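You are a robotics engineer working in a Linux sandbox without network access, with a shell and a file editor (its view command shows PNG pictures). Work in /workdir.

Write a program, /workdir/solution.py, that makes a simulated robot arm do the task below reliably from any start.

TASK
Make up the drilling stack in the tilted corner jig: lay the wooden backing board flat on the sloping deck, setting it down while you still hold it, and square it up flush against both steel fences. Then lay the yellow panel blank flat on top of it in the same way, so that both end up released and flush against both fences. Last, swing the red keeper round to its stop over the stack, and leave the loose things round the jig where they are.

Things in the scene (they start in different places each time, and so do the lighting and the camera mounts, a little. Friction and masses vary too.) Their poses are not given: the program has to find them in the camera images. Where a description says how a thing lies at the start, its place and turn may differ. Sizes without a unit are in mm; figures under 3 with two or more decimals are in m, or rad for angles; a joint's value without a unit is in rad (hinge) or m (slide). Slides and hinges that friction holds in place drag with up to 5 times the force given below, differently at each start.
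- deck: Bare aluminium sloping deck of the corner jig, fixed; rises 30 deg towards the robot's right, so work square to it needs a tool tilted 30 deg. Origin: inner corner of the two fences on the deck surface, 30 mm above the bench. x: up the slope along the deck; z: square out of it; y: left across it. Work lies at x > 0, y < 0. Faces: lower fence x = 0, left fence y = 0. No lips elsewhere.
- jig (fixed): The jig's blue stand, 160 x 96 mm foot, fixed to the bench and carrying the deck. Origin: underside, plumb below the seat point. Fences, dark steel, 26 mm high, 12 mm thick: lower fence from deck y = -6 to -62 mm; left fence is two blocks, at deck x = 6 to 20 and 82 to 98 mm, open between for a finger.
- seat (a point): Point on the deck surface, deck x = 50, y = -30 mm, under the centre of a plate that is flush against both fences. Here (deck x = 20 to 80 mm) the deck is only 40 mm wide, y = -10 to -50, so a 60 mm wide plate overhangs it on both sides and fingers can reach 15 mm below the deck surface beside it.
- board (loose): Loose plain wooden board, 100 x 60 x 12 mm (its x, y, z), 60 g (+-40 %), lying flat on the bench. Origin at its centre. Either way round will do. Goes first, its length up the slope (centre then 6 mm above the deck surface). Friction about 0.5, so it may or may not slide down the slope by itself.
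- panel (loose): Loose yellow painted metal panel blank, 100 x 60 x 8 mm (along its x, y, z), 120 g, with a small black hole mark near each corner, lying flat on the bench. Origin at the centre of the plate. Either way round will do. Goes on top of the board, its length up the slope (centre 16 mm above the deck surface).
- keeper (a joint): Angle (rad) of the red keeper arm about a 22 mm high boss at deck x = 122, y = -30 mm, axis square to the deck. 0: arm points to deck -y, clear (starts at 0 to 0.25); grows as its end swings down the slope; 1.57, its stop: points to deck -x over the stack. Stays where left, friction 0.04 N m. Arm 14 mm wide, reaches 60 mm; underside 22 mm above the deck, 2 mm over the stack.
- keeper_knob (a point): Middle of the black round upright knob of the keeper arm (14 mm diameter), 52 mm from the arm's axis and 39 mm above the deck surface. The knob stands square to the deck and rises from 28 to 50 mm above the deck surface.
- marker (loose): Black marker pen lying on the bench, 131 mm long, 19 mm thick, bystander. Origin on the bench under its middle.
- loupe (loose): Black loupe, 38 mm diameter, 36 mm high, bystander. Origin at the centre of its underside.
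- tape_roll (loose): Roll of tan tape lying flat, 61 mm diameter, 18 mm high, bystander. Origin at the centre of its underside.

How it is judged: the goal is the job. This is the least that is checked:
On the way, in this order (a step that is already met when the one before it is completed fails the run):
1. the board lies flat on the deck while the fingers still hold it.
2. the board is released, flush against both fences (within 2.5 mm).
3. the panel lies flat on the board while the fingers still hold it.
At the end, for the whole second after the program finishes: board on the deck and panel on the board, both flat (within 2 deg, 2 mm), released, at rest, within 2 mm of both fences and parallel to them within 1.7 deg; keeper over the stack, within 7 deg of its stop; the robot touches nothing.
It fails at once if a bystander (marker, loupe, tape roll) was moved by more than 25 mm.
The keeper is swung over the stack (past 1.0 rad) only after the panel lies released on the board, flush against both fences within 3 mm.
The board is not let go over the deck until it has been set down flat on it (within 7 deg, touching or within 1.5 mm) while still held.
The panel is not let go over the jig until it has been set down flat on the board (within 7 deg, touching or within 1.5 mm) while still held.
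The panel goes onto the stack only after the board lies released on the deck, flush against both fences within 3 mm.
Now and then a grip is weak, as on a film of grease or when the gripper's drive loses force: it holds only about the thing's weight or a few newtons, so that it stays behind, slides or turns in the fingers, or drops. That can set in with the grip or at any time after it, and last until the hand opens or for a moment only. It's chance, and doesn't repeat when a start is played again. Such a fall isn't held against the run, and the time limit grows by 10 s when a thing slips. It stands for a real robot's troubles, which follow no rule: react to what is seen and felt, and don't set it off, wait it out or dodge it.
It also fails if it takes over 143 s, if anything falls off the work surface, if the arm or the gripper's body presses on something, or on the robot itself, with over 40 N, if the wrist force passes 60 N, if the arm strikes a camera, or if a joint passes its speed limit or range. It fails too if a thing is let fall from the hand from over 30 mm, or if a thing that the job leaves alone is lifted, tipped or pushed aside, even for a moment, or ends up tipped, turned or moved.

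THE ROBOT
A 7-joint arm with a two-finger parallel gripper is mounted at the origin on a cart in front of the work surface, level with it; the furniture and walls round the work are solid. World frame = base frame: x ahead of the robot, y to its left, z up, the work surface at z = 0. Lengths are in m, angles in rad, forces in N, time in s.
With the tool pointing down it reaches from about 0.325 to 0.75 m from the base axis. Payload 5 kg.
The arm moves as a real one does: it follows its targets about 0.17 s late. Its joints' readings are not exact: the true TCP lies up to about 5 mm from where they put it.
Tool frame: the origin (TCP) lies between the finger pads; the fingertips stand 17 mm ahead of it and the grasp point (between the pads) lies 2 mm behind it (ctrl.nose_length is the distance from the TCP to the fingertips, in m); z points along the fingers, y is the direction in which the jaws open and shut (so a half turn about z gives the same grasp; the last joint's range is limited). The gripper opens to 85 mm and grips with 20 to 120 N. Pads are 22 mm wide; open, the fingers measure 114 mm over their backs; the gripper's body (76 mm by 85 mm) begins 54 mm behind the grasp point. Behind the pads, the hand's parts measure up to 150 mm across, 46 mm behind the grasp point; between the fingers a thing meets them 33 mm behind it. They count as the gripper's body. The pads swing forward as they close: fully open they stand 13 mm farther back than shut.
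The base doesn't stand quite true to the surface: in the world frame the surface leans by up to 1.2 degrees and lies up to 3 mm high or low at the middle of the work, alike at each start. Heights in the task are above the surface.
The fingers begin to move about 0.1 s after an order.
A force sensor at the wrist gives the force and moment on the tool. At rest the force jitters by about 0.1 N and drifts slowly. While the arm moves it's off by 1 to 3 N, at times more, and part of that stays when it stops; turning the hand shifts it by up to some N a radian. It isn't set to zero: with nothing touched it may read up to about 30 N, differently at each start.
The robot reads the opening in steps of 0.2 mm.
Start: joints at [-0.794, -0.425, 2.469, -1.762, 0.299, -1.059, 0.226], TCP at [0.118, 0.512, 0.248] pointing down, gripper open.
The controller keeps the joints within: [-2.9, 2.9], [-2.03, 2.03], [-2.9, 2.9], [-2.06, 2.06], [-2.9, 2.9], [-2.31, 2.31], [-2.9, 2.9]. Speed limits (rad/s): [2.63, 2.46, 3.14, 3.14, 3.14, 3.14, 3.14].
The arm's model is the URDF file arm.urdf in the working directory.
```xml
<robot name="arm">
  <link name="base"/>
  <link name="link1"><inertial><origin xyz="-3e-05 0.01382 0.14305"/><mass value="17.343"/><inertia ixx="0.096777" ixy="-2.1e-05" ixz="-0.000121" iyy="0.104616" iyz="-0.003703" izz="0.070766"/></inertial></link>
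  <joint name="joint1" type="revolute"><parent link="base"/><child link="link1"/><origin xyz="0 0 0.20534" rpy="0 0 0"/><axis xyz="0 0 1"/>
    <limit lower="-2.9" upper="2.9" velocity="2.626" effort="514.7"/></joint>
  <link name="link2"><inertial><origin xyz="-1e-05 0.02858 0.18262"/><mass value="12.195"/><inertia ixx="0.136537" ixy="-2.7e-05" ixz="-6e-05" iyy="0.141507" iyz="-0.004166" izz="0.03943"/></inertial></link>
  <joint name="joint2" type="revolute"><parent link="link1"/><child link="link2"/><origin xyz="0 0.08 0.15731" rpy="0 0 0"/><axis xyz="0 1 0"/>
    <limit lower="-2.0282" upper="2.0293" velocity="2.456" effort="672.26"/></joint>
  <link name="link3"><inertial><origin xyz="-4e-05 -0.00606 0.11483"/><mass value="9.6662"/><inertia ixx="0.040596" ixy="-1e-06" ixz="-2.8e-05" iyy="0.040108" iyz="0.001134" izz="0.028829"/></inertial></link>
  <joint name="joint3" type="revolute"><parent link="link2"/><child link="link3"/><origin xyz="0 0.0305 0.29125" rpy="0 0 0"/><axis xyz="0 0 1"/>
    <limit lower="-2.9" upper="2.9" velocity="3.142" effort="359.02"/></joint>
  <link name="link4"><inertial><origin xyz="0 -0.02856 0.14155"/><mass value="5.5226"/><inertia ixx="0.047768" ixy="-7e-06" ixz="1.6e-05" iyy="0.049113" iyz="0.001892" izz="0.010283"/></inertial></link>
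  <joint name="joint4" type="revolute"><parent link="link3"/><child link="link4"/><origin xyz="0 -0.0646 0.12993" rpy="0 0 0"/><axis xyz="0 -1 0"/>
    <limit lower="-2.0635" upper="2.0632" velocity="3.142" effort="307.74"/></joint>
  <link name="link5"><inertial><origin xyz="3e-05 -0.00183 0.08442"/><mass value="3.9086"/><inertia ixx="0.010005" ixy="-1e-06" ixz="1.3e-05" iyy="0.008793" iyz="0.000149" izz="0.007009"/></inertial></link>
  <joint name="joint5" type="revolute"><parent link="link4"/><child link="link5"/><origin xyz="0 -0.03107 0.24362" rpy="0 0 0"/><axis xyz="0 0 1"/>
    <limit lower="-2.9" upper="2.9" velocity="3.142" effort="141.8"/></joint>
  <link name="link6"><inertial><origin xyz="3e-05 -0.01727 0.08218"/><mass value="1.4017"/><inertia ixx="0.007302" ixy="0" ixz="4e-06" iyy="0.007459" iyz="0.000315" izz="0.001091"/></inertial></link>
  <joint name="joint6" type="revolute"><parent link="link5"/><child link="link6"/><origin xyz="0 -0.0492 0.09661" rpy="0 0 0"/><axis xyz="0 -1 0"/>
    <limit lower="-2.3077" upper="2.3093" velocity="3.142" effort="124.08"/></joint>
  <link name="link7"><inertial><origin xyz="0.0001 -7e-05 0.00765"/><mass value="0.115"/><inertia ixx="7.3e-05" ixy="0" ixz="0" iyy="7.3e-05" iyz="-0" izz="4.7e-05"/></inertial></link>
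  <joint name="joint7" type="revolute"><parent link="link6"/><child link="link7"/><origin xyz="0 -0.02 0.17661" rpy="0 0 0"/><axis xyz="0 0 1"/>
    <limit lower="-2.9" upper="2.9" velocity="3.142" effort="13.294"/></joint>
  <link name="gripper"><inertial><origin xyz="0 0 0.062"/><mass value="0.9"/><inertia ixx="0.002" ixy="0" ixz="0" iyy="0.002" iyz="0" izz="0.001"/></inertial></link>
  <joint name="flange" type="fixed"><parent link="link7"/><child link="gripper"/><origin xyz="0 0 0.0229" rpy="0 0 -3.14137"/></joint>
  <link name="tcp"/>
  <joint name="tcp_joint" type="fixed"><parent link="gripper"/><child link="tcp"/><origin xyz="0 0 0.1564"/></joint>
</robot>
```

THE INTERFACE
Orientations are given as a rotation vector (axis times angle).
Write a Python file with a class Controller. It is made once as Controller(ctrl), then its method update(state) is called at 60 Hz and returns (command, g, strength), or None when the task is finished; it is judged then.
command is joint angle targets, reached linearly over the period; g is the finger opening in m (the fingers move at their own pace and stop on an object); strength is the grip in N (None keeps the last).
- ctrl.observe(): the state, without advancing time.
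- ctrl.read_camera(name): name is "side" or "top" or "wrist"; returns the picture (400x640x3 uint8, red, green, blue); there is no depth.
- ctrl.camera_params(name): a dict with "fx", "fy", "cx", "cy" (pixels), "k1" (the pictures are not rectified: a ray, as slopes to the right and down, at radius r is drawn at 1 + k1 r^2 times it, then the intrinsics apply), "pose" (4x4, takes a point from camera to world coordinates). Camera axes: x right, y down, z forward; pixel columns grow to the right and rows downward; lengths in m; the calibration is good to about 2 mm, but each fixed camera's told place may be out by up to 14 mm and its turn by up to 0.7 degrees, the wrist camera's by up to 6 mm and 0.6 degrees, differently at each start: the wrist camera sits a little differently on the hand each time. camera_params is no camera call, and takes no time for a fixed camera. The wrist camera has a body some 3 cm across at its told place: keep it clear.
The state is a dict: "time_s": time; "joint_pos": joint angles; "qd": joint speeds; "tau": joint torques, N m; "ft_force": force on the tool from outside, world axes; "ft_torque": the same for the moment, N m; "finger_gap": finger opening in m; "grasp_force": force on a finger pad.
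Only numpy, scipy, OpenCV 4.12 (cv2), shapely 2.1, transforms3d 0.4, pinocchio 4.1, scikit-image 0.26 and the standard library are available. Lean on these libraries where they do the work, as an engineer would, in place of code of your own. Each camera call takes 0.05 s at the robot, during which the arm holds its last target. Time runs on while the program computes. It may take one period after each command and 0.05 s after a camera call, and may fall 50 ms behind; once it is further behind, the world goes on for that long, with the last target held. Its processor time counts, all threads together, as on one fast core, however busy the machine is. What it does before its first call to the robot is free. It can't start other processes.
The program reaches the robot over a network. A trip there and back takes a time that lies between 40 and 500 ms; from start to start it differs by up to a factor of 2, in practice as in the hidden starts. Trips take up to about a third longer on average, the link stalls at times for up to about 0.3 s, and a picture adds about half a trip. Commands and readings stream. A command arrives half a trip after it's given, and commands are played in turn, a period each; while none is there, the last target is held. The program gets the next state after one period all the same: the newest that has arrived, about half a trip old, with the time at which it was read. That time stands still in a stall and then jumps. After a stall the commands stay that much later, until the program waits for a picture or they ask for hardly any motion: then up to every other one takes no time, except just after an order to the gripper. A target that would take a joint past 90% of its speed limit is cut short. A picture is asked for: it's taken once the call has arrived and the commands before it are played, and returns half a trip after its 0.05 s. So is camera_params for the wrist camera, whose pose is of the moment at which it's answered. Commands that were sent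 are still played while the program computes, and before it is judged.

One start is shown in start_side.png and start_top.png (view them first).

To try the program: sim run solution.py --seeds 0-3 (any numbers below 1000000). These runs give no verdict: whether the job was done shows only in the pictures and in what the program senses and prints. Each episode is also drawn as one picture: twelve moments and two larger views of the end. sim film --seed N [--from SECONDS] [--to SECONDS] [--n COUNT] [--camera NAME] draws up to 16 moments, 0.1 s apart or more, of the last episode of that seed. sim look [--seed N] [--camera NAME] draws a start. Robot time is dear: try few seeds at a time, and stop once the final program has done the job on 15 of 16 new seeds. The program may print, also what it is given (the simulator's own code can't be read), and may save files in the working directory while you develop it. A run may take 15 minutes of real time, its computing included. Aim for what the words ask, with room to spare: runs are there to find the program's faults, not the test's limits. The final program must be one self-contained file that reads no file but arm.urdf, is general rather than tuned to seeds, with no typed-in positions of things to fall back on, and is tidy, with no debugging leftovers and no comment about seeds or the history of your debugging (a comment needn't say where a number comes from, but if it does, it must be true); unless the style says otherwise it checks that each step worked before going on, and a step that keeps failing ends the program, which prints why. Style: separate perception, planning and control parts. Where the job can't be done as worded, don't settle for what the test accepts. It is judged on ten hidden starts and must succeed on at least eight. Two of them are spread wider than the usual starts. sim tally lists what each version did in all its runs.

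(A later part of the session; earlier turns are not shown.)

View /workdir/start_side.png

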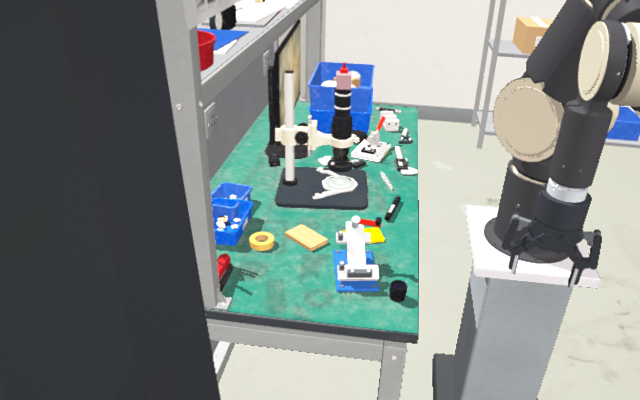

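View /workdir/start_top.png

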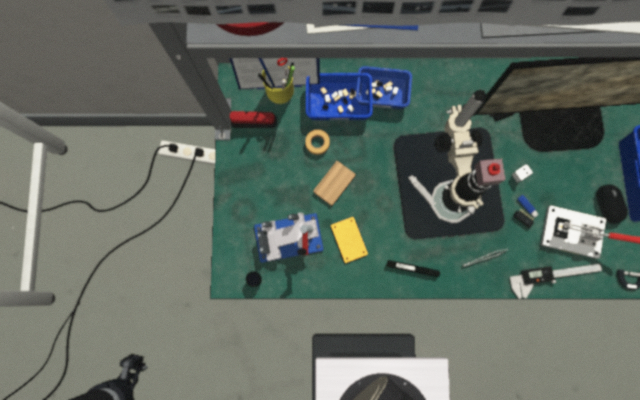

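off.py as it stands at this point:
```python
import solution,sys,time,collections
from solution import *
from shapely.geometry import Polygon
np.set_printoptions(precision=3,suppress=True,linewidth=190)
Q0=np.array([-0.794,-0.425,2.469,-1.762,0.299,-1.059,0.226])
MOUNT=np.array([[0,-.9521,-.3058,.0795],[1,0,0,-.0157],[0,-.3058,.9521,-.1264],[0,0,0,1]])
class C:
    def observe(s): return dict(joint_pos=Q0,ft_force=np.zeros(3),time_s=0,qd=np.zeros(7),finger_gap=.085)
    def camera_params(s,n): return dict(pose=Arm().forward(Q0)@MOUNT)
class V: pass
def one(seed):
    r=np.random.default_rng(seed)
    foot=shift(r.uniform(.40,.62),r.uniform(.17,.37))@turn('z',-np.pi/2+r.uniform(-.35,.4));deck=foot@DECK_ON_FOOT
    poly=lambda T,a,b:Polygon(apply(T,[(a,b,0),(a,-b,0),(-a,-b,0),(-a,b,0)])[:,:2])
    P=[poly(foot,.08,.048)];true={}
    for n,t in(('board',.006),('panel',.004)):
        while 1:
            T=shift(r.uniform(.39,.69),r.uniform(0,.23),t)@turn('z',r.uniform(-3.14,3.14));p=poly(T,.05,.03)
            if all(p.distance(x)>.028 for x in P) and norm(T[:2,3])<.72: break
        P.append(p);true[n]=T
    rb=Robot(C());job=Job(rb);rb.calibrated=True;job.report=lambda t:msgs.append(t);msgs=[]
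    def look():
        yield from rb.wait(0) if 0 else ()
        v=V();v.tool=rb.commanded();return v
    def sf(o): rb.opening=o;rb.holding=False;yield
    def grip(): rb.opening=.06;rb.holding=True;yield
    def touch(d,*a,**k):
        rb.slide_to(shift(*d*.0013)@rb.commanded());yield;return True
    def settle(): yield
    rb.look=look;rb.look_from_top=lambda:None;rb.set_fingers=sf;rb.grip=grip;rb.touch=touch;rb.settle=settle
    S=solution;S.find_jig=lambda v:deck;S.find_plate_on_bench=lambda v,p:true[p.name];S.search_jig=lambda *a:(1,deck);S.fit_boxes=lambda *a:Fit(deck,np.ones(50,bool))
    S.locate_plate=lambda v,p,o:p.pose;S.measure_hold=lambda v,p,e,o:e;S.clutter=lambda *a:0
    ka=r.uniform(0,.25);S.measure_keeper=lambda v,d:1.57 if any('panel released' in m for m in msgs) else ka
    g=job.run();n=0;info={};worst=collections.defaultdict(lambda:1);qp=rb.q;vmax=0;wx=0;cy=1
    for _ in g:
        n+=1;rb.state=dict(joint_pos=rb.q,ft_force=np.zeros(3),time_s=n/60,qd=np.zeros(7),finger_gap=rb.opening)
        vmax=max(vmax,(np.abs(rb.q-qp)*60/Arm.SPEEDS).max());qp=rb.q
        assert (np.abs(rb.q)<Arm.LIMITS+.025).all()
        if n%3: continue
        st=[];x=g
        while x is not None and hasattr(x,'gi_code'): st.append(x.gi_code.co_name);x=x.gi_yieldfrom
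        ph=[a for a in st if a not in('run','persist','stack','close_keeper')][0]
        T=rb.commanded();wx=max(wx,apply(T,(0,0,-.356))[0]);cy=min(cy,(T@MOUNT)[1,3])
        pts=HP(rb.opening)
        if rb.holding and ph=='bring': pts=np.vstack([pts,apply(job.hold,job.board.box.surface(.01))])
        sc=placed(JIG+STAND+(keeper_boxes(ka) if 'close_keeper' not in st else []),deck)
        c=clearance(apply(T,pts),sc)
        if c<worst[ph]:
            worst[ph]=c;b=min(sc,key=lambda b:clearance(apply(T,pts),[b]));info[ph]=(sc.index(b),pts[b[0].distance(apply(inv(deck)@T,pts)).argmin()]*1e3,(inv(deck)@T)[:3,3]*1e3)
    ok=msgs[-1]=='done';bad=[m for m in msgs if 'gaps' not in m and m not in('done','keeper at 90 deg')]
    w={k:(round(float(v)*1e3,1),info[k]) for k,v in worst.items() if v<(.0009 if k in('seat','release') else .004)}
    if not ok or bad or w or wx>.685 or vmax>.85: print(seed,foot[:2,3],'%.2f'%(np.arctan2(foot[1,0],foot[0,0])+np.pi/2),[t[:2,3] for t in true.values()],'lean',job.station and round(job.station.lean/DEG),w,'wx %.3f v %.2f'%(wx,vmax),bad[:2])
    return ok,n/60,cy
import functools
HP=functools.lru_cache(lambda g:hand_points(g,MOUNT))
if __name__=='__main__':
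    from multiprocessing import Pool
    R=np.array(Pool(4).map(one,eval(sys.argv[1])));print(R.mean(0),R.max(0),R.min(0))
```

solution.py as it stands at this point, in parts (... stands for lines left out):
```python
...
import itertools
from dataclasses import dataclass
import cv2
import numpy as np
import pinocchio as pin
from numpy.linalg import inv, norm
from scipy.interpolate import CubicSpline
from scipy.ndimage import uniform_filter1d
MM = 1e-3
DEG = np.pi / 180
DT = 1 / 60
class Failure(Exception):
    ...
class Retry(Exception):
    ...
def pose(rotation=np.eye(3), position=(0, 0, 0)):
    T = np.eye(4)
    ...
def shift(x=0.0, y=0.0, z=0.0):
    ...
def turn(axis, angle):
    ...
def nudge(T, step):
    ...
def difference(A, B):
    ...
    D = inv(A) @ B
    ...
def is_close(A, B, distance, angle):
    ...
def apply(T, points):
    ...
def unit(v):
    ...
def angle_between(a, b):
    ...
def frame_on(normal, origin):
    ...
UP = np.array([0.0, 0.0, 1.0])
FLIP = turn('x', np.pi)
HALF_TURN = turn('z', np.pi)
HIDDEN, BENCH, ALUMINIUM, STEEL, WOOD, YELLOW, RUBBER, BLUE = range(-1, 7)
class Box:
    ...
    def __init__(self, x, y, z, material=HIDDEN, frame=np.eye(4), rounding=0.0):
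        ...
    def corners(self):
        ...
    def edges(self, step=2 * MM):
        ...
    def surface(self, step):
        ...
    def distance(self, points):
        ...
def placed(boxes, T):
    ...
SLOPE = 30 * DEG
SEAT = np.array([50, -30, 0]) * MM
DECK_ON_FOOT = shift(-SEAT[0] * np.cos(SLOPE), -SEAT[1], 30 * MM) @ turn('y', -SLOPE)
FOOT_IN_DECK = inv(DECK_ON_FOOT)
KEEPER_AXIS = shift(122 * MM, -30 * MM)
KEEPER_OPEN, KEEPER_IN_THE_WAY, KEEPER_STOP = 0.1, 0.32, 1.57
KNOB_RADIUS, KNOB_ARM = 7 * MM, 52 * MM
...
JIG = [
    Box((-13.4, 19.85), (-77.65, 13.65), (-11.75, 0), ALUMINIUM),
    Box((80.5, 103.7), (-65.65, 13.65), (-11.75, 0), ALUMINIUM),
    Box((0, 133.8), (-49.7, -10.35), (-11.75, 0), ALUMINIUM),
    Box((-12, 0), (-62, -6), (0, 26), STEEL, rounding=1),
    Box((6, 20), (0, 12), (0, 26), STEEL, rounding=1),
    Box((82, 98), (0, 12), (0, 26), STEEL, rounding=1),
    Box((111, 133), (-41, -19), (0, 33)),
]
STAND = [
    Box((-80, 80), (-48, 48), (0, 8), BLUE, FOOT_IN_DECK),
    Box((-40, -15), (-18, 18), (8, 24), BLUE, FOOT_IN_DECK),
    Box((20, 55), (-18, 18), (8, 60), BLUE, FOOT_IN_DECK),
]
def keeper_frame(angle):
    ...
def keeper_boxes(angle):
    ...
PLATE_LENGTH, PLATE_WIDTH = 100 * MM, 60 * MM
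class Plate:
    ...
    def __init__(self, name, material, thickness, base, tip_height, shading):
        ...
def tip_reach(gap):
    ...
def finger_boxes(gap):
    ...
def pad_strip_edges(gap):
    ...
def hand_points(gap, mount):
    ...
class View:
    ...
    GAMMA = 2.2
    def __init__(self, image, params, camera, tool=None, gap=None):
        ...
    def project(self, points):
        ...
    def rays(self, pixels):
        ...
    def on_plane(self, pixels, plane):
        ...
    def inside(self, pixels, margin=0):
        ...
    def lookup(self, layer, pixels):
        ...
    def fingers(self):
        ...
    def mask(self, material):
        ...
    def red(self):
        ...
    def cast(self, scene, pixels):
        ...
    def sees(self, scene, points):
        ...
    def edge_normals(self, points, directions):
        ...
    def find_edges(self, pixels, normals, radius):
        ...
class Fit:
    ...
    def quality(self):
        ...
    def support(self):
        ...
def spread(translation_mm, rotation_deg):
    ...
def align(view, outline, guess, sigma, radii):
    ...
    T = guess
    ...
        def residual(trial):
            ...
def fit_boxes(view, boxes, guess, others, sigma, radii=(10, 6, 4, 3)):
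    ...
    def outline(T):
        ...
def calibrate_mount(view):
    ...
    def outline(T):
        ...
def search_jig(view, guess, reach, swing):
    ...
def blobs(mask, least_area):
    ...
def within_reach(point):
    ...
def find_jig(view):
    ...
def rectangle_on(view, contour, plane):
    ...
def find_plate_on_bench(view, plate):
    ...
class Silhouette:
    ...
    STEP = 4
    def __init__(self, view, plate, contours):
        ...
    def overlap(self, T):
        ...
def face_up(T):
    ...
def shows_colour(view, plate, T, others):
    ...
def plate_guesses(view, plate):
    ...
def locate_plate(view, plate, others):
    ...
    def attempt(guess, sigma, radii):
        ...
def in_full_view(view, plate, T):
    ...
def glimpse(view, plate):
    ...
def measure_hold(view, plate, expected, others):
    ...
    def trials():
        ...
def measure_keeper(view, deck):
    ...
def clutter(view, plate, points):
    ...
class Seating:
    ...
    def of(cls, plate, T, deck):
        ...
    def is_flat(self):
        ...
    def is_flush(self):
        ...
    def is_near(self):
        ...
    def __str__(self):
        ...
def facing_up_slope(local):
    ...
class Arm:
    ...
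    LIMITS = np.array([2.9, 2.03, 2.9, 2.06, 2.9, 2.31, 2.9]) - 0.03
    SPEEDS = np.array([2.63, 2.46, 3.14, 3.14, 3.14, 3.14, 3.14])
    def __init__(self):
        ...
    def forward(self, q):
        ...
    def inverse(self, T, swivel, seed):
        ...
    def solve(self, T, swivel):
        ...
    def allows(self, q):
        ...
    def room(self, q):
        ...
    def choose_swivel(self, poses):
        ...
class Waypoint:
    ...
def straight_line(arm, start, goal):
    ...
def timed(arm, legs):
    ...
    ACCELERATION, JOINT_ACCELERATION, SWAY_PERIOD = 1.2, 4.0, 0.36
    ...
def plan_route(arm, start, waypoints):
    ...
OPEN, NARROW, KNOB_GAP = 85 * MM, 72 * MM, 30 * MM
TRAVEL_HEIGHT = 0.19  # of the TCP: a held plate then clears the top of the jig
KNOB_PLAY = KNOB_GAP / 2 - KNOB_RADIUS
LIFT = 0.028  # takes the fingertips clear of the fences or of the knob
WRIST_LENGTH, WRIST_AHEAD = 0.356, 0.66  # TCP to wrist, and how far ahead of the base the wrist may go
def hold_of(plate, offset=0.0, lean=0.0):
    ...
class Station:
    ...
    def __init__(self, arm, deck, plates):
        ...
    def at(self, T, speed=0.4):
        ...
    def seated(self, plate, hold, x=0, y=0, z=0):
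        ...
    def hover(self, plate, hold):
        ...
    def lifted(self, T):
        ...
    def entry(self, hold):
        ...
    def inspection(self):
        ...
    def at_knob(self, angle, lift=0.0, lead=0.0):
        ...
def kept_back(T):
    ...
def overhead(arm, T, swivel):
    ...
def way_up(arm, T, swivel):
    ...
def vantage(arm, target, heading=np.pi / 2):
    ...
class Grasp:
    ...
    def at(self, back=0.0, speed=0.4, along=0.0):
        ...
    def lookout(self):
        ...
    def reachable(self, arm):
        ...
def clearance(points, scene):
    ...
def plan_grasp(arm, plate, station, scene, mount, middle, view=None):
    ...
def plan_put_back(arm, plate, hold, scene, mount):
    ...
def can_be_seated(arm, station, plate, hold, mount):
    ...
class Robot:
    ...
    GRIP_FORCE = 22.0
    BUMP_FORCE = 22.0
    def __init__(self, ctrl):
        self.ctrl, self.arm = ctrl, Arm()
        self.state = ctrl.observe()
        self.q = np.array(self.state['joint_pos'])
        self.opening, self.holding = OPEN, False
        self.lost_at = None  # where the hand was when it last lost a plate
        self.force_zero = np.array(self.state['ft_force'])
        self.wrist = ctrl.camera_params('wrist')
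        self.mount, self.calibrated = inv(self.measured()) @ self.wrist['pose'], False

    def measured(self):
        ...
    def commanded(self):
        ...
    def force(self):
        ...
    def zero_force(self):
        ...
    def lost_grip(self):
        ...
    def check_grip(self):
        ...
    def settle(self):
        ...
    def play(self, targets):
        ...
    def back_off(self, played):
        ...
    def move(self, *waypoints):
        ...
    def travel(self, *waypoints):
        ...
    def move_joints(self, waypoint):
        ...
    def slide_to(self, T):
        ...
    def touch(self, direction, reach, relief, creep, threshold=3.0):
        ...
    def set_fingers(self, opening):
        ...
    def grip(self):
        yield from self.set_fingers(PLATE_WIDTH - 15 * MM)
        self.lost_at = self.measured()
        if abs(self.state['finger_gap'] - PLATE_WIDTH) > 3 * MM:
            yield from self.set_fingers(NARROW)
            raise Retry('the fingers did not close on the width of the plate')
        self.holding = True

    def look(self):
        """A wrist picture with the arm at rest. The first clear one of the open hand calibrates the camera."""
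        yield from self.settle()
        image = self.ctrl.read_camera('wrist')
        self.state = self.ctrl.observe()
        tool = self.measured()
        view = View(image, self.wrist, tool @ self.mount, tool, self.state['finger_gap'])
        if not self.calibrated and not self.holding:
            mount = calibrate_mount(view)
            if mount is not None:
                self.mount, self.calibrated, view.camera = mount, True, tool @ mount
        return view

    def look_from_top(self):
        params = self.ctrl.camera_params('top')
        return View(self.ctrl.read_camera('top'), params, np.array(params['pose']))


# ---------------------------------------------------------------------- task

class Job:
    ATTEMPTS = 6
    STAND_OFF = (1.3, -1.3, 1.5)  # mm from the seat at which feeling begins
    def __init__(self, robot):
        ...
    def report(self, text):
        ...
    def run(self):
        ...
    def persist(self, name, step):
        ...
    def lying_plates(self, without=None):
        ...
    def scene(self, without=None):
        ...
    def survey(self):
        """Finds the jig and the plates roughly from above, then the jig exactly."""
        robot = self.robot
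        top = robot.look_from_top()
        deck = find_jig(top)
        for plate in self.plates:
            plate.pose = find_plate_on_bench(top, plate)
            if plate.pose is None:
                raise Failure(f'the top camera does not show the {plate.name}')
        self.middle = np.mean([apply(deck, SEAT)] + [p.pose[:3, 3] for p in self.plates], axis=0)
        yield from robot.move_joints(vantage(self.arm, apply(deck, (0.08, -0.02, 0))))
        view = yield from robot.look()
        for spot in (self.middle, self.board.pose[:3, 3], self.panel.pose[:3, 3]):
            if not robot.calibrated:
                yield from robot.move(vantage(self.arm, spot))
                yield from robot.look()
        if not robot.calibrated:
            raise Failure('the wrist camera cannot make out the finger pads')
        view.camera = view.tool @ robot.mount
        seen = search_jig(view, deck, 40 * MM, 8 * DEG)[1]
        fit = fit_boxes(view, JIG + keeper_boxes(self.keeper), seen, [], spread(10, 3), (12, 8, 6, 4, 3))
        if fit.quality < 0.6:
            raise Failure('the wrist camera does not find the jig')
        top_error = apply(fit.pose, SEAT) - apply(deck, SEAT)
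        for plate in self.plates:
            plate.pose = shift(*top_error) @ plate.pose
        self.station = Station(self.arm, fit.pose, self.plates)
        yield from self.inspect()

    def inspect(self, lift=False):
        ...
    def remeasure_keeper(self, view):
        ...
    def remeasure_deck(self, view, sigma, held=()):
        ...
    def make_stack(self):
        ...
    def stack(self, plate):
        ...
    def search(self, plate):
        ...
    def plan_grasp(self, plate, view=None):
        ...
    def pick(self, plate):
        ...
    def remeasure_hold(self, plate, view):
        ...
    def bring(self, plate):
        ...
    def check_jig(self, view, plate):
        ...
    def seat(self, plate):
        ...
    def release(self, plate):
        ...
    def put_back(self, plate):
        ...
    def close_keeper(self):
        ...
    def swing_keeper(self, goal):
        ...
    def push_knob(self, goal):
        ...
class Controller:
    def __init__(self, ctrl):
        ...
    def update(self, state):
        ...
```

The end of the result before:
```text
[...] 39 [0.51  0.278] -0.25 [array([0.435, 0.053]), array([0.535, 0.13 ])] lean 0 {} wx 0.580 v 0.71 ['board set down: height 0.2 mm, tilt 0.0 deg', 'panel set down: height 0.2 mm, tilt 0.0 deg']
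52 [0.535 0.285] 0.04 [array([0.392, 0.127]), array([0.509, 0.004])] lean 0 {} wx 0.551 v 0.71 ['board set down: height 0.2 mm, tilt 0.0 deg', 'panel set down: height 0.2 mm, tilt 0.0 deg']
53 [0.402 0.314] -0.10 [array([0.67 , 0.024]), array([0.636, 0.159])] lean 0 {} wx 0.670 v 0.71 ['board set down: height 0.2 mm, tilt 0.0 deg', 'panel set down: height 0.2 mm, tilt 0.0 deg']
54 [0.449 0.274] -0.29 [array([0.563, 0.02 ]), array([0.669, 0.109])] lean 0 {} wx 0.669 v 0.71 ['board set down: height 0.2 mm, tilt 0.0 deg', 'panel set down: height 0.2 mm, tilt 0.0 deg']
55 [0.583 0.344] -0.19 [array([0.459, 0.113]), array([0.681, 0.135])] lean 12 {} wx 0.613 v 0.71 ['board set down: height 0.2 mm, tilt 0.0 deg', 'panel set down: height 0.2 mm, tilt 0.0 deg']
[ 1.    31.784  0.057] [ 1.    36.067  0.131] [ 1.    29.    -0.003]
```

```bash
cd /workdir; python - <<'E'
s=open('solution.py').read()
def rep(a,b):
    global s
    assert s.count(a)==1,(s.count(a),a); s=s.replace(a,b)
def between(a,b,new):
    global s
    i=s.index(a);j=s.index(b,i);s=s[:i]+new+s[j:]
rep("""        self.mount, self.calibrated = inv(self.measured()) @ self.wrist['pose'], False
""","""        self.mount = self.told_mount = inv(self.measured()) @ self.wrist['pose']
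        self.calibrations = []  # of the mount, each a step from the told one
""")
between("    def look(self)","    def look_from_top",'''    def look(self):
        """A wrist picture with the arm at rest. Those of the empty hand also refine the camera's mount."""
        yield from self.settle()
        image = self.ctrl.read_camera('wrist')
        self.state = self.ctrl.observe()
        tool = self.measured()
        view = View(image, self.wrist, tool @ self.told_mount, tool, self.state['finger_gap'])
        mount = calibrate_mount(view) if not self.holding and len(self.calibrations) < 5 else None
        if mount is not None:
            self.calibrations.append(difference(self.told_mount, mount))
            self.mount = nudge(self.told_mount, np.median(self.calibrations, axis=0))
        view.camera = tool @ self.mount
        return view

''')
s=s.replace("robot.calibrated","robot.calibrations")
open('solution.py','w').write(s)
E
sed -i "s/rb.calibrated=True/rb.calibrations=[1]/; s/if 'gaps' not in m/if 'gaps' not in m and 'set down' not in m/" off.py
for x in "13 {1:1.2,3:1.7}" "14 {1:2.0,3:2.8}" "15 {1:1.6,3:1.4}"; do set -- $x; (cat solution.py wrap.py inj.py; echo "INJ=$2") > devi.py; sim run devi.py --seeds $1 | grep -v "touch True\|mount \["; done
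```

```text
seed 13: ran (77.98 s, 2.18 s of it while the program computed)
  peaks (forces smoothed over 0.04 s; joint_speed as a share of its limit): {'wrist_N': 18.65, 'joint_speed': 0.7}
  printed:
          grip 14.7 s gap 59.3 [-0.38 -0.37  2.82] hold [-0.   0.   8.4]
       INJECT 15.925 [0.58 0.12 0.13]
      17.2 s  making the stack: the plate slipped out of the fingers
          grip 29.1 s gap 59.3 [-0.37 -0.94  2.32] hold [-0.   0.   8.4]
          hold [-0.27 -0.1   0.02 -0.06  0.12 -0.02] 1.00 80
          hold [ 0.01  0.02 -0.03  0.02  0.03  0.02] 1.00 82
          hold [-0.   -0.1  -0.03 -0.    0.06  0.01] 0.98 50
      43.4 s  board set down: height 0.0 mm, tilt 0.1 deg
      46.7 s  board released: gaps 0.2 and 0.2 mm, height -0.0 mm, tilt 0.5 deg, skew 0.0 deg
          grip 53.5 s gap 59.3 [-3.56 -0.87 17.16] hold [-0.   0.   9.7]
       INJECT 55.1833 [0.46 0.1  0.19]
      56.5 s  making the stack: the plate slipped out of the fingers
      76.3 s  giving up: the panel is lost
       log 1650 lean 0.0 swivel -2.220446049250313e-16 jig [0.44 0.35 0.03]
seed 13 drawn, picture: /workdir/pics/film_17_13.png
1 run
seed 14: ran (59.28 s, 3.5 s of it while the program computed)
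  peaks (forces smoothed over 0.04 s; joint_speed as a share of its limit): {'wrist_N': 18.45, 'joint_speed': 0.7}
  printed:
          grip 17.1 s gap 59.5 [-1.89  1.51 18.02] hold [-0.   0.   8.4]
       INJECT 19.15 [0.56 0.2  0.19]
      20.2 s  making the stack: the plate slipped out of the fingers
      57.5 s  giving up: the board is lost
       log 3744 lean 0.0 swivel -2.220446049250313e-16 jig [0.58 0.33 0.03]
seed 14 drawn, picture: /workdir/pics/film_18_14.png
1 run
seed 15: ran (140.68 s, 5.41 s of it while the program computed)
  peaks (forces smoothed over 0.04 s; joint_speed as a share of its limit): {'wrist_N': 39.29, 'joint_speed': 0.7}
  printed:
          grip 18.6 s gap 59.5 [-3.42  0.96 13.82] hold [0.27 0.   9.95]
       INJECT 20.175 [0.43 0.13 0.18]
      21.6 s  making the stack: the plate slipped out of the fingers
          grip 43.6 s gap 59.3 [-2.85 -0.22  9.45] hold [0.27 0.   9.95]
          hold [-0.3  -0.07  0.07  0.06  0.92  0.19] 0.93 82
          hold [-0.06  0.02 -0.09  0.03  0.03 -0.02] 0.97 74
          hold [ 0.09 -0.08  0.15  0.01  0.08  0.05] 0.94 50
      59.2 s  board set down: height 0.2 mm, tilt 0.1 deg
      62.9 s  board released: gaps 0.3 and 0.2 mm, height -0.4 mm, tilt 0.7 deg, skew 0.1 deg
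          grip 70.4 s gap 59.3 [-2.22 -1.57  9.28] hold [ 0.09  0.   11.24]
       INJECT 71.8333 [0.65 0.04 0.15]
      73.2 s  making the stack: the plate slipped out of the fingers
          grip 91.9 s gap 59.2 [-1.26 -1.75  7.42] hold [13.96 -0.   13.19]
      95.7 s  making the stack: the hand bumped into something
      96.1 s  making the stack: the plate slipped out of the fingers
          grip 106.9 s gap 59.0 [-1.64  0.39  6.22] hold [-0.53 -0.   13.37]
          hold [ 0.32  0.09 -0.51  0.03 -0.02  0.22] 0.95 60
          hold [-0.23 -0.05  0.18  0.05  0.06  0.08] 1.00 69
          hold [ 0.06 -0.15  0.39  0.07  0.1   0.09] 1.00 65
     123.6 s  panel set down: height 0.1 mm, tilt 0.0 deg
     127.0 s  panel released: gaps 0.3 and 0.1 mm, height -0.1 mm, tilt 0.3 deg, skew 0.1 deg
     139.0 s  keeper at 90 deg
     139.0 s  done
       log 1153 lean 8.000589291142006 swivel 1.1999999999999995 jig [0.62 0.34 0.03]
seed 15 drawn, picture: /workdir/pics/film_19_15.png
1 run
```

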